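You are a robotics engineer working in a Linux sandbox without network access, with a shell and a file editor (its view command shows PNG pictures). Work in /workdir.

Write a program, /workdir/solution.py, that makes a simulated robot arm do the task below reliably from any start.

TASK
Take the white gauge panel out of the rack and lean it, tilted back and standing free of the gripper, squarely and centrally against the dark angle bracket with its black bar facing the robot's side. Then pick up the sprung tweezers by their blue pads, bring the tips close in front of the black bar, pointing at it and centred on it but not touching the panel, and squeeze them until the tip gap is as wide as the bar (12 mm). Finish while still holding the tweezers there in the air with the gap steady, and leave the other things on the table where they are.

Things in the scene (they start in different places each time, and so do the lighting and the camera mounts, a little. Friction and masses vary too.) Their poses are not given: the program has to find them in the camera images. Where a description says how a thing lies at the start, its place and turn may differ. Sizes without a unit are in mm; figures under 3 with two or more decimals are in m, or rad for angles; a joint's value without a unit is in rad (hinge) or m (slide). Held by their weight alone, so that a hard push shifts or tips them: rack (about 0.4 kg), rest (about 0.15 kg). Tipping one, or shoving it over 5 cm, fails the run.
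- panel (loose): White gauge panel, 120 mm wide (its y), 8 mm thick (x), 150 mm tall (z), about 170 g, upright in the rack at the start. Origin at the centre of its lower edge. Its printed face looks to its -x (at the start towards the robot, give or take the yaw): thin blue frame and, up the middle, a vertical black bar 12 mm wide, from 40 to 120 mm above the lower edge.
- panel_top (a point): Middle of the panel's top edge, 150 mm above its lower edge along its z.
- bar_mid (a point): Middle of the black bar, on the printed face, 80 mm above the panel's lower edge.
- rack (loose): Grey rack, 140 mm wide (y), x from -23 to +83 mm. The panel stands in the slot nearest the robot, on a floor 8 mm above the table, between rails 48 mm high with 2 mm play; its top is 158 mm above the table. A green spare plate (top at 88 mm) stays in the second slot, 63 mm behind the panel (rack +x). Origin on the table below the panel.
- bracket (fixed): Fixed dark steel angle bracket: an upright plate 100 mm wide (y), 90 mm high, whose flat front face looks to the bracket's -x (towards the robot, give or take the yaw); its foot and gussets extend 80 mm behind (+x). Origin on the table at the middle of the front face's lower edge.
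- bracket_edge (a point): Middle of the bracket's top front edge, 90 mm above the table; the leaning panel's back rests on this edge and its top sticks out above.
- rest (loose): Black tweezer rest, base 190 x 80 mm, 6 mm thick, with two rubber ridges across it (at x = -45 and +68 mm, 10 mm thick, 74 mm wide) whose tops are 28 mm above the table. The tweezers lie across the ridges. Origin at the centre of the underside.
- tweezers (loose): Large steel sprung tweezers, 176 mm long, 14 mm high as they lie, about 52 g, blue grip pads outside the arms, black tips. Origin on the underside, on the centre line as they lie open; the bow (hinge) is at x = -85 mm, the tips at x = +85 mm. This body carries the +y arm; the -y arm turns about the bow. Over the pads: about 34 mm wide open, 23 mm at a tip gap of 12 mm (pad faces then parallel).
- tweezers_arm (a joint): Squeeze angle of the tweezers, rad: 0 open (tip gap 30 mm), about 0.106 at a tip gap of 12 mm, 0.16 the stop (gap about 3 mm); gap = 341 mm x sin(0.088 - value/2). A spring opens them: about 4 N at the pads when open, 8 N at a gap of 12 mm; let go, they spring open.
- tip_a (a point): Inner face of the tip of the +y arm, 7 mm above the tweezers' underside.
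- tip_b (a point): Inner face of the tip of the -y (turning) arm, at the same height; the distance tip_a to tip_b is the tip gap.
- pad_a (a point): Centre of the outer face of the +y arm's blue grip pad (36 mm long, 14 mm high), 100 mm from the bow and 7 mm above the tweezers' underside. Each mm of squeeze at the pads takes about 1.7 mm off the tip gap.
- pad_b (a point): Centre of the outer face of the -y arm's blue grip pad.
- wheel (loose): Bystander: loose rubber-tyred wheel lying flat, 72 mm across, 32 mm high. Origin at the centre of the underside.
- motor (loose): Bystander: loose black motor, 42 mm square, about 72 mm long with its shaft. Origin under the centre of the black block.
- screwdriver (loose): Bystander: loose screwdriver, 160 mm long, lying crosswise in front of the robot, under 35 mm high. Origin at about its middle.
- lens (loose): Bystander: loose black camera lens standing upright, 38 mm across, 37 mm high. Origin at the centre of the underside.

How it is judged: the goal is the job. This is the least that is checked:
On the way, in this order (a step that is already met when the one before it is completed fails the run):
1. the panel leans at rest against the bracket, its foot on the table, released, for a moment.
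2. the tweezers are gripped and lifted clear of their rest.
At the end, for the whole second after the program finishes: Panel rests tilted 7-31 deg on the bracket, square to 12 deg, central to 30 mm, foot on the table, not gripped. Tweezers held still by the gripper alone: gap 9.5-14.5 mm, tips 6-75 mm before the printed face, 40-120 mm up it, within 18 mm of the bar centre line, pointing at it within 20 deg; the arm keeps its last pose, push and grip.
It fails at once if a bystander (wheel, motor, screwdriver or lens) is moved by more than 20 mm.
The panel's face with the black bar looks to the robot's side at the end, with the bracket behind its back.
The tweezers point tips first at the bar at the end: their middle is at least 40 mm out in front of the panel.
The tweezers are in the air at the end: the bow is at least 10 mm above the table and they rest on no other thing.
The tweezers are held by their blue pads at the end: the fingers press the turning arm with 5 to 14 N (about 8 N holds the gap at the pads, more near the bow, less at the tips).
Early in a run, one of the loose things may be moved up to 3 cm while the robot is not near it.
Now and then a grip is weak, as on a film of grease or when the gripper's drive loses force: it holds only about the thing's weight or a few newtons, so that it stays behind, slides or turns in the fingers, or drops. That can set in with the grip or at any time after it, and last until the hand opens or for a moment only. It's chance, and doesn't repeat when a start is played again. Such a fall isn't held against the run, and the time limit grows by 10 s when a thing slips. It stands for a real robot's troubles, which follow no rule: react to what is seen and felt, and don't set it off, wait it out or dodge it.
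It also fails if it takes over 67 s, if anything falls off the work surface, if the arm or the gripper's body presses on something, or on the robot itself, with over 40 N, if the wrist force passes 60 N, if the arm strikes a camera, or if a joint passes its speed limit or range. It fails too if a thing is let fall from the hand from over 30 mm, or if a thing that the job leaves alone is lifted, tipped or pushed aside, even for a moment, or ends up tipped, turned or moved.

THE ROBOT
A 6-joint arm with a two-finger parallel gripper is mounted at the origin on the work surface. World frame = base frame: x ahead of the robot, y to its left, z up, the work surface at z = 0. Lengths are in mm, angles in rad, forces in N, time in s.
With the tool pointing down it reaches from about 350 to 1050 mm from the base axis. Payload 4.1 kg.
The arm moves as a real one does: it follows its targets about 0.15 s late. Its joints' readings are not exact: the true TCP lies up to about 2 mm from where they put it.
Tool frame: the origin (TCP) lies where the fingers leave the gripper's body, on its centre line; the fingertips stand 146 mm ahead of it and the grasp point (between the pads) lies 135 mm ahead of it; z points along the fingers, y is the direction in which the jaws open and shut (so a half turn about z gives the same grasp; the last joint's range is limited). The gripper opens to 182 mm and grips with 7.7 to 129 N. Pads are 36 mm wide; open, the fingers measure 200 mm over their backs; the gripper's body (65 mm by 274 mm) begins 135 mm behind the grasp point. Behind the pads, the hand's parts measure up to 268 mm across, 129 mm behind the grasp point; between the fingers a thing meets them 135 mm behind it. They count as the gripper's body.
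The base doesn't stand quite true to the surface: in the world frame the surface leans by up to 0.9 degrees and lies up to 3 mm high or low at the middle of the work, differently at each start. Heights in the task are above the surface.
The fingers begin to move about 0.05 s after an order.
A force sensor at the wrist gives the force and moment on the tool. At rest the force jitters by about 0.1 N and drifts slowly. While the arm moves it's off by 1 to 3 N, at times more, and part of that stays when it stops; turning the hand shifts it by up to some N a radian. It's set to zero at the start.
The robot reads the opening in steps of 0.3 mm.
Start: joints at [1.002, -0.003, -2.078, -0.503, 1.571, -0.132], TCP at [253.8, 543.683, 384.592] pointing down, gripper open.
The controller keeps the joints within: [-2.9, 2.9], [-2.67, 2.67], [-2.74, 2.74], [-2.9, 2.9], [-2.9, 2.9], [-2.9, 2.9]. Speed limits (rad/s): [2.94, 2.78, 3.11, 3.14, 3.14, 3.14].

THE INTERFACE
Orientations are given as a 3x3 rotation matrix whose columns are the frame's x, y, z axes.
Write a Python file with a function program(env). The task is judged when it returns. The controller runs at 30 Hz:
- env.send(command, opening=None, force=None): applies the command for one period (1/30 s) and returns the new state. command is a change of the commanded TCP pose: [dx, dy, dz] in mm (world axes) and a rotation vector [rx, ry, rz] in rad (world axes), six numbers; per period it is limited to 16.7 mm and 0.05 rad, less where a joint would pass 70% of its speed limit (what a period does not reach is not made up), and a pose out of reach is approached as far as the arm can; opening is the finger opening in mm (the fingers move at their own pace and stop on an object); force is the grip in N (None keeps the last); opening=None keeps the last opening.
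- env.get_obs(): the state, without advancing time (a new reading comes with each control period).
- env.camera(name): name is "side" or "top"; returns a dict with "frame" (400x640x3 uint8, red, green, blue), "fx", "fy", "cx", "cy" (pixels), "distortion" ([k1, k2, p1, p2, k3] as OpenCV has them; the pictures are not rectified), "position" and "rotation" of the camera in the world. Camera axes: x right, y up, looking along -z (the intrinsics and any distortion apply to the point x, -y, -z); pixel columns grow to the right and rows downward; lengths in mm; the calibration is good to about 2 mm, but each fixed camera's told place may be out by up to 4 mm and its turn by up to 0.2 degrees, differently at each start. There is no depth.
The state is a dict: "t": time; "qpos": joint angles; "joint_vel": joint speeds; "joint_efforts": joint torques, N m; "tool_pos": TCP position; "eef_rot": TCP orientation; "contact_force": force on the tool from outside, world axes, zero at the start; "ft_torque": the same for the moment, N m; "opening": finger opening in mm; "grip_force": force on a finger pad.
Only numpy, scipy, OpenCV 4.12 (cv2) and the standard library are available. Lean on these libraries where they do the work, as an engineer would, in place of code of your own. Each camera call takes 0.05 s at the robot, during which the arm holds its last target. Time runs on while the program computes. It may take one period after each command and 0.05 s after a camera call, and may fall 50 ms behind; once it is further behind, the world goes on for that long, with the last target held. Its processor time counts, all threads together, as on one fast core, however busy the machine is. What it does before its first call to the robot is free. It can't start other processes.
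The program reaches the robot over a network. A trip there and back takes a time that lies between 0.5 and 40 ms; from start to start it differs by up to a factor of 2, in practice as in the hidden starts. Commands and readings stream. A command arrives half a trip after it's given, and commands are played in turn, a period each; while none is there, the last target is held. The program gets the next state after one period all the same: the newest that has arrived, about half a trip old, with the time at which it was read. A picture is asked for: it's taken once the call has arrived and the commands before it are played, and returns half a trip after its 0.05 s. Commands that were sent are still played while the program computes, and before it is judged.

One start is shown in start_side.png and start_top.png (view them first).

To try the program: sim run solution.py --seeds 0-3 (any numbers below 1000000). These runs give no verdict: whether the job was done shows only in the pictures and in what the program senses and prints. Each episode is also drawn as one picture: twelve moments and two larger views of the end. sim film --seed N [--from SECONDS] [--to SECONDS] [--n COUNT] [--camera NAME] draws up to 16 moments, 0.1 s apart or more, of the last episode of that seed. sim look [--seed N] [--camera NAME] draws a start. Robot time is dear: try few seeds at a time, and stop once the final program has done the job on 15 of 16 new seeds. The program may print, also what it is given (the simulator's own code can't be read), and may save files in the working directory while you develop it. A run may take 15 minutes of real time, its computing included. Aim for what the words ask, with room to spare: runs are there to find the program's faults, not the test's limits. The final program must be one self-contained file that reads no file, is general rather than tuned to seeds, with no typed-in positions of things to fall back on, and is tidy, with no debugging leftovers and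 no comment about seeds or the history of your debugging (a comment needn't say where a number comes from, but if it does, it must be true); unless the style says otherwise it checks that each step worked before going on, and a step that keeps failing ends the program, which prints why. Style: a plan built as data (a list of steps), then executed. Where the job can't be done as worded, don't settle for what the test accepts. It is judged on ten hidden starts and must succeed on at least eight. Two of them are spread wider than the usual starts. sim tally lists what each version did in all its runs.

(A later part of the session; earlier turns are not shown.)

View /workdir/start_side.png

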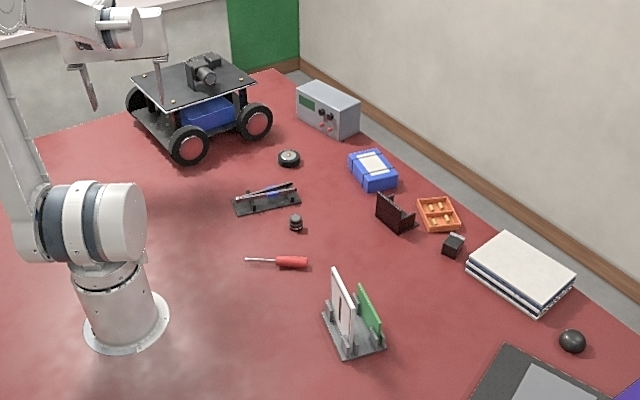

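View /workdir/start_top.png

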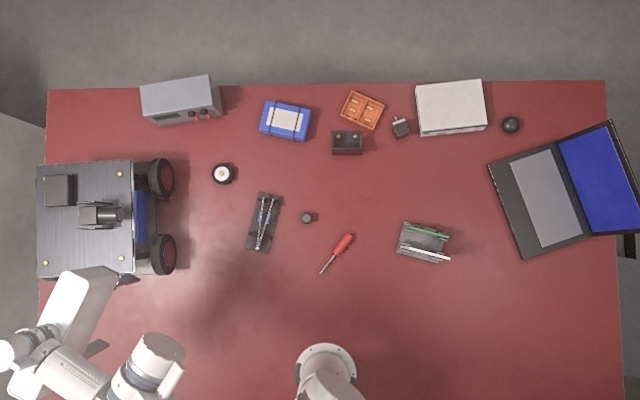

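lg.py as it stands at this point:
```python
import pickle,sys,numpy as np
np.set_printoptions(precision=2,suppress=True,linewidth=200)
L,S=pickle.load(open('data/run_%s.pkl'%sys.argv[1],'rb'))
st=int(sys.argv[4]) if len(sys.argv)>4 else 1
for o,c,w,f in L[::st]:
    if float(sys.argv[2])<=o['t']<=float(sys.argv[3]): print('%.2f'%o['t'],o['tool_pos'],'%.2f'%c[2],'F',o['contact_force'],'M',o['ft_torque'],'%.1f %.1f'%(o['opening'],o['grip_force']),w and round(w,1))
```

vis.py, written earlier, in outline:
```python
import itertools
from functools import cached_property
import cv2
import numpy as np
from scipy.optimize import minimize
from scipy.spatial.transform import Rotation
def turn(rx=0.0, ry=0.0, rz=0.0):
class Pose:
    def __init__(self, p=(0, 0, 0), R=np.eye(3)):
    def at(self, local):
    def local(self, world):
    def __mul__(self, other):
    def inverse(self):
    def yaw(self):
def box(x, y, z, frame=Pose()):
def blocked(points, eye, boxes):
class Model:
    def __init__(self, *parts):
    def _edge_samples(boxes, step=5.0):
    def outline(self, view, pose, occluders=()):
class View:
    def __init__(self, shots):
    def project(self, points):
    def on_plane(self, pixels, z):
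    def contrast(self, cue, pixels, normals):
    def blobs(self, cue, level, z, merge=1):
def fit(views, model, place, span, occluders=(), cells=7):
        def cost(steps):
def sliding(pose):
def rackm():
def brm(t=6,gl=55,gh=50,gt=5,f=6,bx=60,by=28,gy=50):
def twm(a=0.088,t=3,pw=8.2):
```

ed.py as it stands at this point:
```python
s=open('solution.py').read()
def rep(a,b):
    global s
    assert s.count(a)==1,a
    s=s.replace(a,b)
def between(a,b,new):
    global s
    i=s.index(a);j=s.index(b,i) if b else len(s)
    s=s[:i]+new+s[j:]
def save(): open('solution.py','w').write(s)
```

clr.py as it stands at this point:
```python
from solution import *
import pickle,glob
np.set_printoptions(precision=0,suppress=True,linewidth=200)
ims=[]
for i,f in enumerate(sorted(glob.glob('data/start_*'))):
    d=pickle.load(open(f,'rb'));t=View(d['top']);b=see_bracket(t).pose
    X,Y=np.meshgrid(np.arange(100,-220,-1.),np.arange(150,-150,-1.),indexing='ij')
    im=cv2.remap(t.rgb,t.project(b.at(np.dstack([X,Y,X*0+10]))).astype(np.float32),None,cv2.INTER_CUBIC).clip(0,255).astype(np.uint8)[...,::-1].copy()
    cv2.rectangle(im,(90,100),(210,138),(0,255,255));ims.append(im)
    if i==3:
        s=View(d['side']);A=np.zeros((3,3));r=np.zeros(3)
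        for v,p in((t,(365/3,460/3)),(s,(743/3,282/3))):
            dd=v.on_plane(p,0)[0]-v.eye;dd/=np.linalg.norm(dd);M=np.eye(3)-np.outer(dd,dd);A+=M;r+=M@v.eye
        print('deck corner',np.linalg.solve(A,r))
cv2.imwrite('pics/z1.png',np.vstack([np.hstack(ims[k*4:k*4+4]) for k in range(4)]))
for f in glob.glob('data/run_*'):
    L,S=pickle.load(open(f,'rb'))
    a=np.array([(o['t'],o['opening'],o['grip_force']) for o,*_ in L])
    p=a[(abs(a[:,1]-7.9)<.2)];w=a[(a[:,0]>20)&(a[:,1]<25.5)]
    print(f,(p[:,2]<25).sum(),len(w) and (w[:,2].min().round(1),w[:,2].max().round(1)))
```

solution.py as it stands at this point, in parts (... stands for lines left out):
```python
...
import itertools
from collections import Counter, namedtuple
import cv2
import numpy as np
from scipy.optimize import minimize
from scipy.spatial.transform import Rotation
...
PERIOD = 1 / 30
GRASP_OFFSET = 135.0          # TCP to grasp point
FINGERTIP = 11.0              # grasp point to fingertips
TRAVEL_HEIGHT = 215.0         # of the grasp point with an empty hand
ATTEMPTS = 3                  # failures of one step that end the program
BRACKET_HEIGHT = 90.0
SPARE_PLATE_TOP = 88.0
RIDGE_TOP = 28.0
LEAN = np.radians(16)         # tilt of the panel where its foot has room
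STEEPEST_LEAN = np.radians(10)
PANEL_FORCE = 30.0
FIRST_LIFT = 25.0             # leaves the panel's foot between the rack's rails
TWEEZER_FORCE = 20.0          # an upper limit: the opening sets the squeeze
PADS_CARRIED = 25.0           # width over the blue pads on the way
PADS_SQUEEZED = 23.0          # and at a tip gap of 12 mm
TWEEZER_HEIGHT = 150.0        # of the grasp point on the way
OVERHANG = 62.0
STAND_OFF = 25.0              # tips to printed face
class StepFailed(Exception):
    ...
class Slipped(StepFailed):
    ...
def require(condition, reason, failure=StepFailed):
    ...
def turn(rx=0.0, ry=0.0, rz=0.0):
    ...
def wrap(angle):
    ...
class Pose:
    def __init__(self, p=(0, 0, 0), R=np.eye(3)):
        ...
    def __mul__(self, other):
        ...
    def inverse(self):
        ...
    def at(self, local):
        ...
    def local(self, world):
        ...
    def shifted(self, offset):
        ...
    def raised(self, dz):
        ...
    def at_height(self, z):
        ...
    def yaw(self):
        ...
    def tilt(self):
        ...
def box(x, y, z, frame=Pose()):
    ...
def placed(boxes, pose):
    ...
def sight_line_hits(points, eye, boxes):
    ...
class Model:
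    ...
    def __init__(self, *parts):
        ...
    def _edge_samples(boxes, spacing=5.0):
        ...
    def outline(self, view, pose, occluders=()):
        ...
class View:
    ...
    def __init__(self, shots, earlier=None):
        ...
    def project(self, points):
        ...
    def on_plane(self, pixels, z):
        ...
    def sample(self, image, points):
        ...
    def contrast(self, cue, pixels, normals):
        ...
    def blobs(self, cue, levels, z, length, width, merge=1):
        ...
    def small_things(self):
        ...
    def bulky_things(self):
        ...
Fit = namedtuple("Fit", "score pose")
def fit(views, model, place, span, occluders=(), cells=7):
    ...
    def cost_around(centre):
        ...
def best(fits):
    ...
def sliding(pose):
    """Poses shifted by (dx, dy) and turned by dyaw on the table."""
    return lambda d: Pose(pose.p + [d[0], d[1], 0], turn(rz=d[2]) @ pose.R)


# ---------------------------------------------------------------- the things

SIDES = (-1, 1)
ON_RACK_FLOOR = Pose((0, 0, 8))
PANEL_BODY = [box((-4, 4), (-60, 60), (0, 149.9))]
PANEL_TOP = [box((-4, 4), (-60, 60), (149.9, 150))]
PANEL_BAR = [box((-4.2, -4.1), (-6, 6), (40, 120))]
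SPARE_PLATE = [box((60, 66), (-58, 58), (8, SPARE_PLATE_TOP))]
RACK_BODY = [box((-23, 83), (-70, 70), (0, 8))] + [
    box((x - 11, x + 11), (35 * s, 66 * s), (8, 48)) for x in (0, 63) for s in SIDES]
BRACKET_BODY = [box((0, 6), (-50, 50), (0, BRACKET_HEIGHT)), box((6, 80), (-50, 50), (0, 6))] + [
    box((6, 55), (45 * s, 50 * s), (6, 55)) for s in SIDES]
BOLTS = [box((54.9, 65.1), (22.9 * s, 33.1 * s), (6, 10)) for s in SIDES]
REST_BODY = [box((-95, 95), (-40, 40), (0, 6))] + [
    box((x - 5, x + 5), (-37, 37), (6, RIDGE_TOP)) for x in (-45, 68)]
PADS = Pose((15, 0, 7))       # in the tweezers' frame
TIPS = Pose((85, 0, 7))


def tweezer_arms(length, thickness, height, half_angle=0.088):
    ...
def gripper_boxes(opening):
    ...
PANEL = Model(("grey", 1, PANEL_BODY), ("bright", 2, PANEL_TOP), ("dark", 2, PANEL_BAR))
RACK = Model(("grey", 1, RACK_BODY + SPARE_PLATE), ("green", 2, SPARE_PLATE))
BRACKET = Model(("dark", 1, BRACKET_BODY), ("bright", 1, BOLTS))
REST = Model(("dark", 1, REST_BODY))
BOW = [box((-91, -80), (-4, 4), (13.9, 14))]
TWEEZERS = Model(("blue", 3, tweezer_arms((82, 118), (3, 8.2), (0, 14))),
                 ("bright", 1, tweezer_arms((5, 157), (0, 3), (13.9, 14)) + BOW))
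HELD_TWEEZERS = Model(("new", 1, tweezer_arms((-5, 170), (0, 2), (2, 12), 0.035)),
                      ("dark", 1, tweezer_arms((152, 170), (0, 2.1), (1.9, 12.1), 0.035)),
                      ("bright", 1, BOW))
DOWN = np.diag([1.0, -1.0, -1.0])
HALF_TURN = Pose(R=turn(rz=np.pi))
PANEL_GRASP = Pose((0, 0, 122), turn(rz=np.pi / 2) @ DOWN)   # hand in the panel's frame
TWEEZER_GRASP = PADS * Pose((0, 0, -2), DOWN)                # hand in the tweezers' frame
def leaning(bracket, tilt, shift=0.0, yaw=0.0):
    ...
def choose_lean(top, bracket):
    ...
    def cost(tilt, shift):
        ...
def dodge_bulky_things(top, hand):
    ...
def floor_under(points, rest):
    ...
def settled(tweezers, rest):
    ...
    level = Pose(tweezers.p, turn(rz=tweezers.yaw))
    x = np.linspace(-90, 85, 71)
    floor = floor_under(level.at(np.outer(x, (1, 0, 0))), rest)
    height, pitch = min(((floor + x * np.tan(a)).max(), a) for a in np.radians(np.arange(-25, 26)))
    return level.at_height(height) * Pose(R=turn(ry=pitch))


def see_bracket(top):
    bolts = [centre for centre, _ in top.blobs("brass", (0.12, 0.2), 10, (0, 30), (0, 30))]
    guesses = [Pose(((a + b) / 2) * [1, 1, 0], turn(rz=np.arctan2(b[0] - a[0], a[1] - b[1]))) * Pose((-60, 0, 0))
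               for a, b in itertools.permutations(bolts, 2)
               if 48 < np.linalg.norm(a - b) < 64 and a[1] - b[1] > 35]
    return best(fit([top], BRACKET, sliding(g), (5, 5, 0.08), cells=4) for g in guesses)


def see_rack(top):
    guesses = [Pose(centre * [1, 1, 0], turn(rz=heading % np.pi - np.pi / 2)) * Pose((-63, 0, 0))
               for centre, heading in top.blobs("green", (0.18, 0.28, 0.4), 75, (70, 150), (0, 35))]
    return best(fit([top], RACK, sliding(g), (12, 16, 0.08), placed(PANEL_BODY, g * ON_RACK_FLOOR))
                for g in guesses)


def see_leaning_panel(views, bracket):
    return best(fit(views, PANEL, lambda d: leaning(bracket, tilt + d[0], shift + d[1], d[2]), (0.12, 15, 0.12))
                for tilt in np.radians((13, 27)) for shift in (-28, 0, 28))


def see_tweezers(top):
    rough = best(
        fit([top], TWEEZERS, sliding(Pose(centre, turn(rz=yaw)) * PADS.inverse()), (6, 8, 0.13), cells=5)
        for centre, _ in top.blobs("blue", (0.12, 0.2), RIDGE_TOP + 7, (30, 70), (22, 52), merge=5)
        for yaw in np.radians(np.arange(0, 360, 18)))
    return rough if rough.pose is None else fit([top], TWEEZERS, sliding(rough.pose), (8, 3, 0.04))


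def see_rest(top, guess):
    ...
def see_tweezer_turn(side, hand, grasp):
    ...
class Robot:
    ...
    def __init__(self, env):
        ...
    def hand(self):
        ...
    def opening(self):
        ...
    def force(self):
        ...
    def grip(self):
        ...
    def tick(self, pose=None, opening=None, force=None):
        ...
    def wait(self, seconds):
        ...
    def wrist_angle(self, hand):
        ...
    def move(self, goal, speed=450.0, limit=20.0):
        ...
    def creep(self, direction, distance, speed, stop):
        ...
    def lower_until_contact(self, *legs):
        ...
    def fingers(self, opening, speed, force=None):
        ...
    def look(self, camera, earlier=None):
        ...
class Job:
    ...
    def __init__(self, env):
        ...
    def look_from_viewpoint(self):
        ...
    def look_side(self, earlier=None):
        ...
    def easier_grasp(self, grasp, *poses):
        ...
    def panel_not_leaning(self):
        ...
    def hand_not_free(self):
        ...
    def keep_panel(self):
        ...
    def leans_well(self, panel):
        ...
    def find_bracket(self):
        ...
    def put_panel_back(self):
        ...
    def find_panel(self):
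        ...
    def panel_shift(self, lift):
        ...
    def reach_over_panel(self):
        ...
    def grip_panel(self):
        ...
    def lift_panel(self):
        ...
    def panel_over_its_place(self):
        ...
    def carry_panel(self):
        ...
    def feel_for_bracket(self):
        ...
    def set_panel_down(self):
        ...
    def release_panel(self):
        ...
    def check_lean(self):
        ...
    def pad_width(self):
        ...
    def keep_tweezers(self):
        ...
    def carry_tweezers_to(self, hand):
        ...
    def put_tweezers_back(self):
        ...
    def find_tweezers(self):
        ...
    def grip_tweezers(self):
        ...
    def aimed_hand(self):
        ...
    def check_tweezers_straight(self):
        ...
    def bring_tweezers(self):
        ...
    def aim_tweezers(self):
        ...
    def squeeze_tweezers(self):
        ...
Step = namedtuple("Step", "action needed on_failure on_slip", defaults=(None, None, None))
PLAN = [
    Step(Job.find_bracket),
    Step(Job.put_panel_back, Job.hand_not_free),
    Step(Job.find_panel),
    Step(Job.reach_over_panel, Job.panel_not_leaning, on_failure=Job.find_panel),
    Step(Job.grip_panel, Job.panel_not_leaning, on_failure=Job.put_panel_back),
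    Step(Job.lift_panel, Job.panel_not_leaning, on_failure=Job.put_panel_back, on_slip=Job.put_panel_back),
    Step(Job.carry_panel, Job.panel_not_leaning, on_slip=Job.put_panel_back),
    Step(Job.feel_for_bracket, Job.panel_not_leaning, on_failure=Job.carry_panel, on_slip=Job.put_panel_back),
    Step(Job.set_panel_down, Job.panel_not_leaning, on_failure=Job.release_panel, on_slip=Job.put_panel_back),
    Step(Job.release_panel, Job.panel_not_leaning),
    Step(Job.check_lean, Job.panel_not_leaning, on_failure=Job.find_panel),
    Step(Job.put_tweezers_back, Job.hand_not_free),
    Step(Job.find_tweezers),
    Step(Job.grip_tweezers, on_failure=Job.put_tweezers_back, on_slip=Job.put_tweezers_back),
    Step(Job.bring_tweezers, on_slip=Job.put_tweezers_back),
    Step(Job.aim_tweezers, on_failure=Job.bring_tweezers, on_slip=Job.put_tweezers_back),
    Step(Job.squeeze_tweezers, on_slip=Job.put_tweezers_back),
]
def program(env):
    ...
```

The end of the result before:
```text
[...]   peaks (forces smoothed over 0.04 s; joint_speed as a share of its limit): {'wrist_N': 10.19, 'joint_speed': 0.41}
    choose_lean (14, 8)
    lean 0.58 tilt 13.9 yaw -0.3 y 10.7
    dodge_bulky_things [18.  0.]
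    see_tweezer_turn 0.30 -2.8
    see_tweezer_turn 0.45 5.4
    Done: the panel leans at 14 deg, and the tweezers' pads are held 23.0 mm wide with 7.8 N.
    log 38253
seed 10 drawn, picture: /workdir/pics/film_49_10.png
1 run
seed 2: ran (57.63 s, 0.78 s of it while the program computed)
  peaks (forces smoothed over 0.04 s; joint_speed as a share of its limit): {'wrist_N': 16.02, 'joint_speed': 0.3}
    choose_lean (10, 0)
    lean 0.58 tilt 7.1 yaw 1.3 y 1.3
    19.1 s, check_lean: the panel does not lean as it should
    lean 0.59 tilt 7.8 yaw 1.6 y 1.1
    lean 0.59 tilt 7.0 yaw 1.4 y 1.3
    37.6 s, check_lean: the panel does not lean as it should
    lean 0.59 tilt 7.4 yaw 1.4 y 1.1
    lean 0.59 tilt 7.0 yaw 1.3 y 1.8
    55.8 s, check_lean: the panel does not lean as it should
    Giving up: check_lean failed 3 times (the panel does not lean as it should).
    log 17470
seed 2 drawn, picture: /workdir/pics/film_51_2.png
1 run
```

```bash
cd /workdir; python3 lg.py 17470 10.6 16.2 3;  python3 lg.py 38253 24.5 27.5 4; sim film --seed 10 --from 24 --to 28 --n 6
```

```text
10.68 [633.82  16.   308.82] 0.00 F [-0.16  0.07 -1.96] M [-0.03 -0.3  -0.  ] 7.9 30.0 None
10.78 [633.68  16.98 308.59] 0.00 F [-0.38  0.17 -1.82] M [ 0.03 -0.28 -0.  ] 7.9 30.0 None
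10.88 [633.64  17.48 308.39] 0.00 F [-0.76 -0.44 -1.46] M [ 0.02 -0.29  0.  ] 7.9 30.0 None
10.98 [633.64  17.58 306.79] 0.00 F [-0.21 -0.21 -1.6 ] M [-0.03 -0.28  0.01] 7.9 30.0 None
11.08 [633.64  17.85 304.4 ] 0.00 F [-0.44 -0.21 -1.39] M [-0.01 -0.28 -0.  ] 7.9 30.0 None
11.18 [634.19  17.8  302.8 ] 0.00 F [-0.81  0.02 -2.35] M [ 0.01 -0.23 -0.  ] 7.9 30.0 None
11.28 [636.84  17.54 304.02] 0.00 F [-6.5   0.67 -3.36] M [ 0.13  1.57 -0.24] 7.9 30.0 None
11.38 [637.93  17.44 304.41] 0.00 F [-9.45 -0.06 -4.5 ] M [ 0.18  2.78 -0.37] 8.2 30.3 None
11.48 [637.85  17.43 304.59] 0.00 F [-8.39 -0.15 -5.35] M [ 0.18  2.61 -0.36] 8.2 30.3 None
11.58 [634.53  17.75 305.4 ] 0.00 F [ 0.03 -0.31 -2.83] M [ 0.01 -0.25 -0.01] 7.9 30.0 None
11.68 [629.18  18.28 306.55] 0.00 F [-1.08 -0.34 -2.1 ] M [ 0.01 -0.21 -0.  ] 7.9 30.0 None
11.78 [625.94  18.6  307.09] 0.00 F [-0.47 -0.03 -1.33] M [ 0.01 -0.21 -0.01] 7.9 30.0 None
11.88 [625.06  18.68 307.22] 0.00 F [-0.19 -0.18 -1.7 ] M [ 0.   -0.27 -0.01] 7.9 30.0 None
11.98 [624.76  18.7  306.95] -0.73 F [-0.27  0.02 -1.61] M [ 0.   -0.27 -0.  ] 7.9 30.0 None
12.08 [624.57  18.72 306.6 ] -0.73 F [-0.08 -0.04 -1.71] M [ 0.   -0.28  0.  ] 7.9 30.0 None
12.18 [624.31  18.75 306.12] -0.73 F [-0.01  0.18 -1.91] M [ 0.   -0.26 -0.  ] 7.9 30.0 None
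12.28 [624.25  18.76 304.79] -0.73 F [-0.33 -0.33 -1.09] M [ 0.   -0.27  0.  ] 7.9 30.0 None
12.38 [624.14  18.76 301.49] -0.73 F [-0.63  0.06 -1.51] M [ 0.   -0.27 -0.  ] 7.9 30.0 None
12.48 [624.02  18.78 297.95] -0.73 F [-0.23 -0.64 -2.08] M [ 0.   -0.28 -0.  ] 7.9 30.0 None
12.58 [623.99  18.78 295.04] -0.73 F [-0.53 -0.41 -2.22] M [ 0.01 -0.28  0.01] 7.9 30.0 None
12.68 [624.02  18.78 292.62] -0.73 F [-0.69 -0.14 -1.2 ] M [ 0.01 -0.28  0.  ] 7.9 30.0 None
12.78 [624.04  18.78 290.37] -0.73 F [-0.18  0.47 -1.7 ] M [-0.   -0.29 -0.01] 7.9 30.0 None
12.88 [624.03  18.78 288.13] -0.73 F [-0.44  0.41 -1.62] M [ 0.   -0.29 -0.  ] 7.9 30.0 None
12.98 [624.03  18.78 285.9 ] -0.73 F [-0.31 -0.45 -2.02] M [ 0.   -0.28 -0.  ] 7.9 30.0 None
13.08 [624.02  18.78 283.69] -0.73 F [-0.2  -0.06 -2.05] M [ 0.   -0.28 -0.  ] 7.9 30.0 None
13.18 [624.03  18.78 281.48] -0.73 F [-0.47 -0.28 -2.1 ] M [ 0.01 -0.28 -0.  ] 7.9 30.0 None
13.28 [624.02  18.78 279.27] -0.73 F [-0.2   0.5  -1.78] M [ 0.01 -0.27 -0.01] 7.9 30.0 None
13.38 [624.02  18.78 277.07] -0.73 F [-0.5  -0.44 -1.98] M [ 0.   -0.29  0.  ] 7.9 30.0 None
13.48 [624.02  18.78 274.87] -0.73 F [-0.6  -0.08 -1.57] M [-0.   -0.28 -0.  ] 7.9 30.0 None
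13.58 [624.02  18.78 272.67] -0.73 F [-0.68 -0.42 -2.11] M [ 0.   -0.29 -0.  ] 7.9 30.0 None
13.68 [624.    18.78 270.48] -0.37 F [-0.04  0.03 -1.91] M [ 0.   -0.28 -0.  ] 7.9 30.0 None
13.78 [623.93  18.78 268.74] -0.37 F [-0.18 -0.13 -2.14] M [ 0.01 -0.28 -0.  ] 7.9 30.0 None
13.88 [623.99  18.78 267.66] -0.37 F [-0.31  0.16 -1.89] M [ 0.01 -0.28 -0.  ] 7.9 30.0 None
13.98 [624.05  18.77 266.7 ] -0.37 F [-0.34  0.16 -2.01] M [ 0.01 -0.29 -0.  ] 7.9 30.0 None
14.08 [624.05  18.77 265.63] -0.37 F [-0.39  0.07 -1.85] M [ 0.02 -0.28  0.  ] 7.9 30.0 None
14.18 [624.04  18.77 264.49] -0.37 F [-0.21  0.02 -1.7 ] M [ 0.   -0.28 -0.  ] 7.9 30.0 None
14.28 [624.03  18.78 263.35] -0.37 F [-0.4   0.09 -2.04] M [ 0.   -0.29 -0.  ] 7.9 30.0 None
14.38 [624.02  18.78 262.23] -0.37 F [-0.33 -0.04 -1.81] M [ 0.   -0.27 -0.  ] 7.9 30.0 None
14.48 [624.02  18.78 261.13] -0.37 F [-0.6  -0.09 -1.61] M [ 0.01 -0.28 -0.  ] 7.9 30.0 None
14.58 [624.02  18.78 260.02] -0.37 F [-0.68  0.52 -1.79] M [ 0.01 -0.28 -0.01] 7.9 30.0 None
14.68 [624.08  18.77 259.02] -0.37 F [-0.63  0.21  4.2 ] M [ 0.07  0.04 -0.01] 7.9 29.9 None
14.78 [624.53  18.73 258.93] 0.00 F [-2.45  0.42 10.04] M [ 0.14  0.98 -0.01] 7.9 30.0 None
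14.88 [624.53  18.73 258.93] 0.00 F [-2.47  0.49 10.01] M [ 0.15  0.97 -0.  ] 7.9 30.0 9.0
14.98 [624.49  18.73 258.85] 0.00 F [-0.33  0.15  0.71] M [-0.   -0.24 -0.01] 9.8 0.0 12.5
15.08 [624.48  18.73 258.84] 0.00 F [-0.6   0.23  0.43] M [-0.01 -0.23 -0.01] 12.8 0.0 16.0
15.18 [624.47  18.73 258.82] 0.00 F [-0.59  0.38 -0.01] M [-0.  -0.2 -0. ] 16.4 0.0 19.5
15.28 [624.47  18.73 258.82] 0.00 F [-0.83  0.33  0.13] M [-0.01 -0.21  0.  ] 20.0 0.0 23.0
15.38 [624.47  18.73 258.82] 0.00 F [-0.58  0.48 -0.05] M [-0.01 -0.21 -0.01] 23.3 0.0 26.5
15.48 [624.47  18.73 258.82] 0.00 F [-0.5   0.22  0.31] M [ 0.   -0.22 -0.  ] 26.9 0.0 30.0
15.58 [624.44  18.73 258.79] 0.00 F [0.09 0.28 0.79] M [-0.01 -0.28  0.  ] 29.5 0.0 34.8
15.68 [624.07  18.77 258.4 ] 0.00 F [-0.17  0.16  0.14] M [-0.   -0.22 -0.  ] 35.8 0.0 42.8
15.78 [623.99  18.78 258.32] 0.00 F [-0.34  0.21  0.21] M [ 0.   -0.23 -0.  ] 43.6 0.0 50.7
15.88 [623.94  18.78 258.26] 0.00 F [-0.25  0.28 -0.04] M [-0.   -0.23 -0.  ] 51.5 0.0 58.7
15.98 [623.9   18.79 258.22] 0.65 F [-0.31  0.28  0.08] M [-0.01 -0.23 -0.01] 59.4 0.0 None
16.08 [623.49  18.83 258.01] 4.17 F [-0.27  0.36  0.05] M [-0.   -0.27  0.  ] 63.3 0.0 None
16.18 [620.82  19.08 259.38] 6.10 F [-1.18  0.27 -2.3 ] M [ 0.01 -0.18 -0.01] 64.0 0.0 None
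24.57 [443.08 376.37 168.89] 0.00 F [ 0.09 -0.1   0.  ] M [0.   0.02 0.  ] 77.7 0.0 75.5
24.70 [443.08 376.37 168.89] 0.00 F [-0.12 -0.03  0.02] M [0.01 0.01 0.  ] 74.5 0.0 72.2
24.83 [443.08 376.37 168.89] 0.00 F [ 0.21 -0.25  0.22] M [0.01 0.01 0.01] 71.2 0.0 68.9
24.97 [443.08 376.37 168.89] 0.00 F [-0.13  0.42 -0.16] M [0.08 0.03 0.01] 67.9 0.1 65.6
25.10 [443.08 376.37 168.89] 0.00 F [-0.18  0.21  0.21] M [0.07 0.02 0.  ] 64.6 0.1 62.2
25.23 [443.08 376.37 168.89] 0.00 F [-0.11  0.25 -0.14] M [0.07 0.03 0.  ] 61.0 0.1 58.9
25.37 [443.08 376.37 168.89] 0.00 F [0.16 0.06 0.05] M [0.06 0.02 0.01] 57.7 0.1 55.6
25.50 [443.08 376.37 168.89] 0.00 F [0.2  0.1  0.11] M [0.06 0.02 0.01] 54.4 0.1 52.3
25.63 [443.08 376.37 168.89] 0.00 F [ 0.09  0.39 -0.04] M [0.06 0.03 0.  ] 51.2 0.1 49.0
25.77 [443.08 376.37 168.89] 0.00 F [0.08 0.03 0.01] M [0.05 0.04 0.01] 47.9 0.1 45.7
25.90 [442.99 376.33 168.49] 0.00 F [-0.1   0.83  0.28] M [ 0.18  0.07 -0.  ] 44.6 0.2 42.4
26.03 [442.96 376.31 168.33] 0.00 F [-0.16  0.95  0.54] M [ 0.15  0.07 -0.  ] 41.3 0.2 39.1
26.17 [442.96 376.3  168.33] 0.00 F [0.01 0.49 0.26] M [0.09 0.06 0.  ] 38.0 0.1 35.8
26.30 [442.96 376.29 168.32] 0.00 F [ 0.29  0.05 -0.47] M [0.02 0.02 0.  ] 34.8 4.3 32.4
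26.43 [442.95 376.31 168.33] 0.00 F [ 0.48 -0.62  0.17] M [-0.09 -0.08  0.  ] 31.5 5.7 29.1
26.57 [442.87 376.45 168.34] 0.00 F [ 0.78 -0.37  0.7 ] M [-0.09 -0.1  -0.03] 28.2 6.8 25.8
26.70 [442.88 376.45 168.34] 0.00 F [ 0.3  -0.66  1.33] M [-0.13 -0.12 -0.05] 25.6 7.7 None
26.83 [442.88 376.45 168.34] 0.00 F [ 0.29 -0.44  1.5 ] M [-0.14 -0.12 -0.05] 25.3 7.8 None
26.97 [442.88 376.45 168.34] 1.10 F [ 0.18 -0.27  1.09] M [-0.14 -0.12 -0.05] 25.3 7.8 None
27.10 [442.89 376.47 168.66] 3.80 F [ 0.2  -0.04 -1.67] M [ 0.03 -0.02  0.  ] 25.3 6.6 None
27.23 [441.1  375.32 175.3 ] 5.74 F [ 0.44  0.84 -2.5 ] M [0.01 0.01 0.01] 25.3 6.6 None
27.37 [438.71 373.8  192.83] 6.55 F [-0.55  0.69 -2.15] M [-0.01  0.04 -0.01] 25.3 6.6 None
27.50 [438.12 373.43 216.48] 6.06 F [0.11 0.04 0.19] M [ 0.03 -0.01  0.01] 25.3 6.6 None
picture: /workdir/pics/part_1_10.png
```

```bash
cd /workdir; cat > br.py <<'E'
from solution import *
from vis import draw
import pickle,glob
np.set_printoptions(precision=1,suppress=True,linewidth=200)
C=[]
for i,f in enumerate(sorted(glob.glob('data/start_*'))):
    d=pickle.load(open(f,'rb'));t,s=View(d['top']),View(d['side']);b=see_bracket(t).pose
    C.append((t,s,b,fit([s],BRACKET,sliding(b),(18,18,.05),cells=9).pose))
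cv2.imwrite('pics/z1.png',np.vstack([np.hstack([draw(C[i][k],[(BRACKET,C[i][2+k])],C[i][2+k].at((30,0,30)),8,28) for i in (2,1,7,8)]) for k in(0,1)]))
def M(p):
    t,gl,gh,gy,bx,by,L=p
    return Model(("dark",1,[box((0,t),(-50,50),(0,90)),box((t,L),(-50,50),(0,6))]+[box((t,gl),((gy-5)*s,gy*s),(6,gh)) for s in SIDES]),("bright",1,[box((bx-5.1,bx+5.1),(s*by-5.1,s*by+5.1),(6,10)) for s in SIDES]))
def ev(p):
    m=M(p);r=np.array([[(f:=fit([c[k]],m,sliding(c[2+k]),(3,3,.03),cells=3)).score,f.pose.yaw] for c in C for k in(0,1)]).reshape(-1,2,2)
    dy=np.degrees(r[:,1,1]-r[:,0,1]);return r[:,:,0].mean(0)*100,dy.mean().round(1),dy.std().round(1)
p0=np.array([6,55,55,50,60,28,80.]);print(ev(p0))
for j in range(7):
    for dlt in(-5,-2.5,2.5,5):
        p=p0.copy();p[j]+=dlt;print(j,p[j],ev(p))
E
python3 br.py
```

View /workdir/pics/z1.png

```text
(array([40.4, 54.4]), np.float64(-1.1), np.float64(1.4))
0 1.0 (array([40.7, 56. ]), np.float64(-1.8), np.float64(1.4))
0 3.5 (array([40.5, 54.7]), np.float64(-1.7), np.float64(1.7))
0 8.5 (array([40.5, 53.9]), np.float64(-0.9), np.float64(1.6))
0 11.0 (array([40.7, 53.1]), np.float64(-1.2), np.float64(1.5))
1 50.0 (array([40.5, 49.2]), np.float64(-0.8), np.float64(1.5))
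1 52.5 (array([40.4, 52. ]), np.float64(-1.4), np.float64(1.4))
1 57.5 (array([40.4, 55.4]), np.float64(-0.9), np.float64(1.2))
1 60.0 (array([40.5, 55.1]), np.float64(-0.9), np.float64(1.1))
2 50.0 (array([40.6, 54.9]), np.float64(-1.3), np.float64(1.5))
2 52.5 (array([40.5, 55.2]), np.float64(-1.1), np.float64(1.4))
2 57.5 (array([40.3, 52.7]), np.float64(-1.0), np.float64(1.4))
2 60.0 (array([40.2, 50.5]), np.float64(-1.3), np.float64(1.4))
3 45.0 (array([40.9, 53.9]), np.float64(0.0), np.float64(1.9))
3 47.5 (array([41. , 55.1]), np.float64(-0.5), np.float64(1.4))
3 52.5 (array([40.2, 51.6]), np.float64(-1.7), np.float64(1.0))
3 55.0 (array([38.3, 48.2]), np.float64(-2.2), np.float64(1.1))
4 55.0 (array([33.8, 53.5]), np.float64(-1.6), np.float64(1.9))
4 57.5 (array([38., 54.]), np.float64(-1.1), np.float64(1.2))
4 62.5 (array([40.8, 54.2]), np.float64(-1.2), np.float64(1.5))
4 65.0 (array([39.5, 53. ]), np.float64(-1.2), np.float64(1.4))
5 23.0 (array([34.9, 52.2]), np.float64(-0.9), np.float64(1.0))
5 25.5 (array([38.7, 53.4]), np.float64(-0.9), np.float64(1.1))
5 30.5 (array([38.9, 54.7]), np.float64(-1.2), np.float64(1.5))
5 33.0 (array([34.7, 54.6]), np.float64(-1.2), np.float64(1.1))
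6 75.0 (array([38.5, 55.7]), np.float64(-0.8), np.float64(1.4))
6 77.5 (array([38.7, 55.7]), np.float64(-1.3), np.float64(1.7))
6 82.5 (array([40.6, 51.9]), np.float64(-1.5), np.float64(1.6))
6 85.0 (array([39.3, 49.4]), np.float64(-1.3), np.float64(1.6))
```

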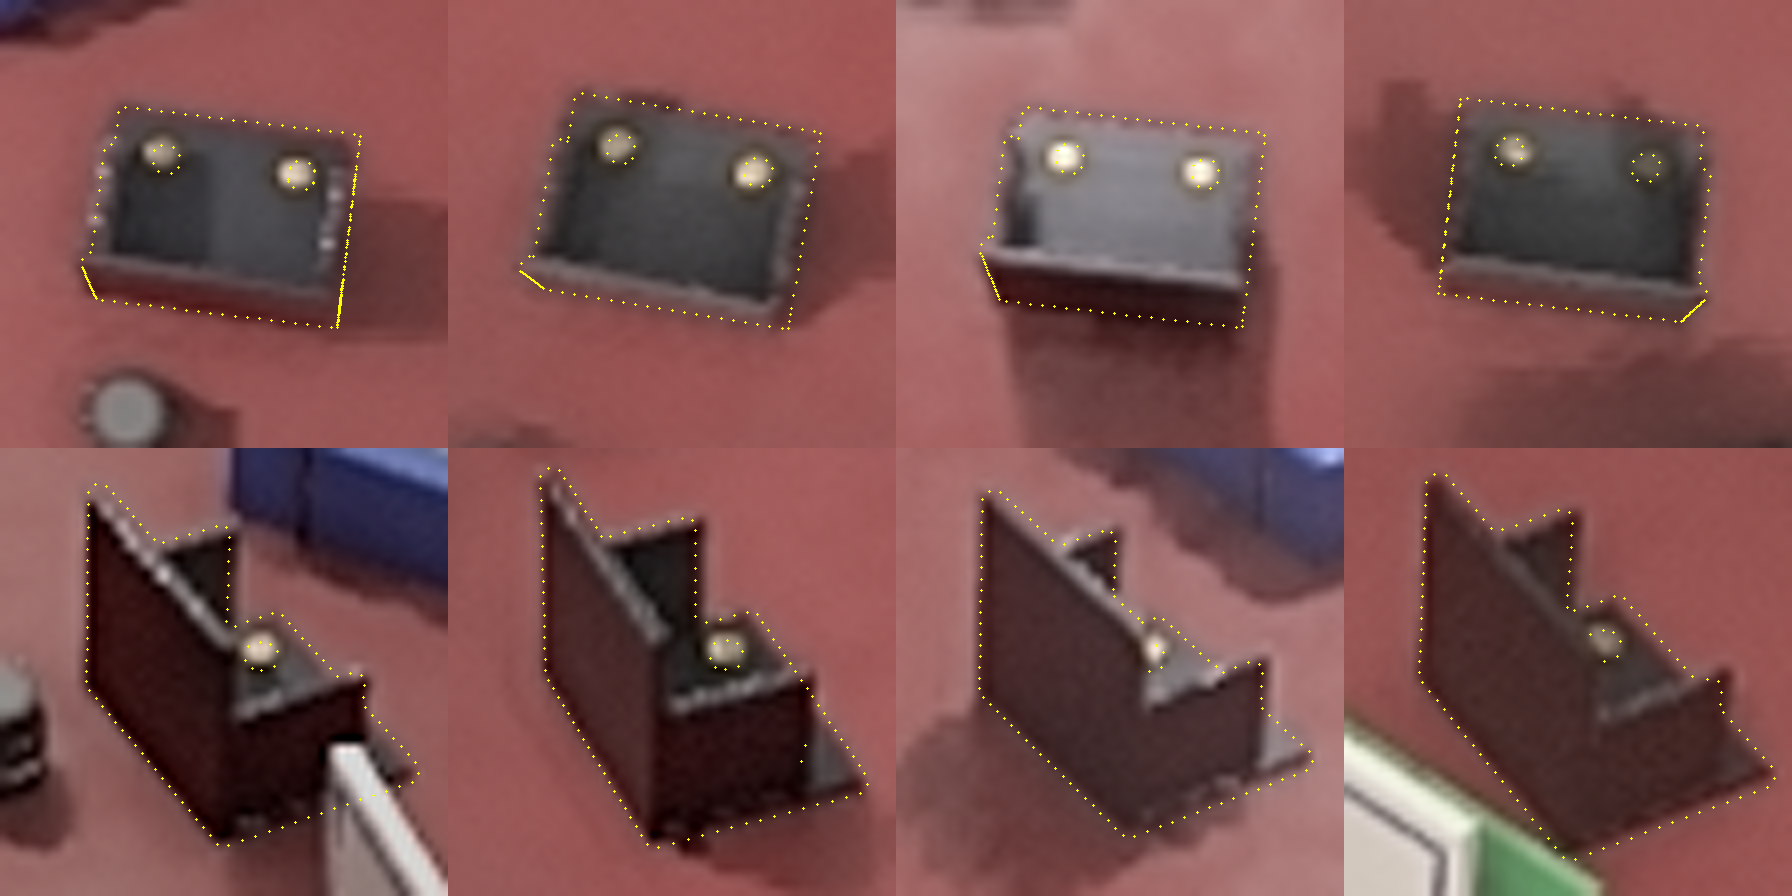

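```bash
cd /workdir; python3 - <<'E'
from ed import rep,between,save
rep("box((6, 55), (45 * s, 50 * s), (6, 55))","box((6, 58), (43 * s, 48 * s), (6, 52))")
rep("box((54.9, 65.1), (22.9","box((56.4, 66.6), (22.9")
between('def see_bracket','def see_rack','''def see_bracket(top):
    """Looks for it at pairs of brass bolts or, as one may lie in deep shade, at single ones."""
    def at_bolt(bolt, side, yaw, turn_span):
        guess = Pose(bolt * [1, 1, 0], turn(rz=yaw)) * Pose((-61.5, -28 * side, 0))
        return fit([top], BRACKET, sliding(guess), (5, 6, turn_span), cells=5)

    bolts = [centre for centre, _ in top.blobs("brass", (0.12, 0.2), 10, (0, 30), (0, 30))]
    found = best(at_bolt(a, 1, np.arctan2(b[0] - a[0], a[1] - b[1]), 0.08)
                 for a, b in itertools.permutations(bolts, 2)
                 if 48 < np.linalg.norm(a - b) < 64 and a[1] - b[1] > 35)
    if found.score < 0.28:
        found = best([found] + [at_bolt(bolt, side, yaw, 0.08) for bolt in bolts for side in SIDES
                                for yaw in np.linspace(-0.45, 0.45, 7)])
    return found


''')
between('def see_leaning_panel','def see_tweezers','''def see_leaning_panel(views, bracket):
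    rough = best(fit(views, PANEL, lambda d: leaning(bracket, tilt + d[0], shift + d[1], d[2]), (0.12, 15, 0.12))
                 for tilt in np.radians((13, 27)) for shift in (-28, 0, 28))
    middle = Pose((0, 0, 75))
    return fit(views, PANEL, lambda d: rough.pose * middle * Pose(d[:3], turn(0, *d[3:])) * middle.inverse(),
               (3, 3, 3, 0.04, 0.02), cells=3)


''')
save()
E
cat > an2.py <<'E'
from solution import *
import pickle,sys,glob,time
np.set_printoptions(precision=1,suppress=True,linewidth=200)
for f in sorted(glob.glob('data/run_*')):
    L,S=pickle.load(open(f,'rb'))
    S=[x for x in S if x[1]['tool_pos'][1]>520]
    if len(S)<8: continue
    g=lambda n,early:View([x[2] for x in S if x[0]==n and (x[1]['t']<2)==early][:2] if early else [x[2] for x in S if x[0]==n][-2:])
    s0,t0,s1,t1=g('side',1),g('top',1),g('side',0),g('top',0)
    B=see_bracket(t0);b=B.pose;bs=fit([s0], BRACKET, sliding(b), (18, 18, 0.03), cells=9).pose
    s1.eye-=bs.p-b.p
    p=see_leaning_panel([t1,s1],b);r=b.inverse()*p.pose
    print(f,'%.2f dyaw %.1f| %.2f'%(B.score,np.degrees(bs.yaw-b.yaw),p.score),r.p,np.degrees([r.tilt,r.yaw]),'gap %.1f'%(r.local((0,0,90))[0]-4))
E
python3 an2.py
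```

```text
data/run_10069.pkl 0.47 dyaw 1.5| 0.65 [-31.1   1.6   3.4] [14.4  0.8] gap 4.6
data/run_11511.pkl 0.47 dyaw 0.4| 0.65 [-32.7   1.    2.2] [16.8  0.2] gap 1.8
data/run_12669.pkl 0.38 dyaw -0.3| 0.64 [-27.8   0.3   4.1] [14.  -0.3] gap 2.1
data/run_13336.pkl 0.46 dyaw -0.8| 0.58 [-33.    1.9  -0.3] [18.1  0.3] gap -0.7
data/run_14964.pkl 0.43 dyaw -0.1| 0.59 [-33.6   3.2   1.3] [18.  -0.3] gap 0.6
data/run_1675071.pkl 0.39 dyaw -2.3| 0.62 [-23.7   1.   -1.2] [11.8  0.5] gap 0.5
data/run_1700495.pkl 0.44 dyaw -0.4| 0.58 [-29.9   1.5  -0.8] [14.3  0.1] gap 2.6
data/run_1717756.pkl 0.38 dyaw 0.0| 0.54 [-33.3   1.6   0.4] [17.7 -0.8] gap 0.5
data/run_17470.pkl 0.47 dyaw -1.9| 0.65 [-20.7  -0.4  -2.7] [9.6 0.5] gap 0.9
data/run_24798.pkl 0.39 dyaw -0.8| 0.58 [-31.3   3.3   1.8] [16.6  0.1] gap 0.8
data/run_34442.pkl 0.32 dyaw 1.9| 0.14 [-9.8 31.2 -1.2] [2.3 3.2] gap 0.4
data/run_35521.pkl 0.40 dyaw 1.6| 0.69 [-35.2   0.2   2.9] [17.   0.3] gap 4.2
data/run_37348.pkl 0.49 dyaw -0.4| 0.61 [-27.3   3.1   0.5] [15.   0.3] gap -0.8
data/run_38253.pkl 0.37 dyaw -2.1| 0.58 [-24.2  12.5  -0.3] [13.9 -2. ] gap -1.8
data/run_52043.pkl 0.50 dyaw -0.1| 0.60 [-34.3   1.5   0.6] [18.  -0.1] gap 1.0
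data/run_77458.pkl 0.42 dyaw -1.8| 0.60 [-35.4   2.9  -0.6] [19.  -2.2] gap 0.2
data/run_78174.pkl 0.36 dyaw 0.0| 0.63 [-31.3   3.9   3.5] [15.4 -0.6] gap 3.2
data/run_8699.pkl 0.38 dyaw 0.0| 0.54 [-30.3   3.2  -0.4] [16.  -1.2] gap 0.3
data/run_882.pkl 0.44 dyaw -0.4| 0.56 [-36.8   3.   -0.3] [19.3 -0.3] gap 1.0
```

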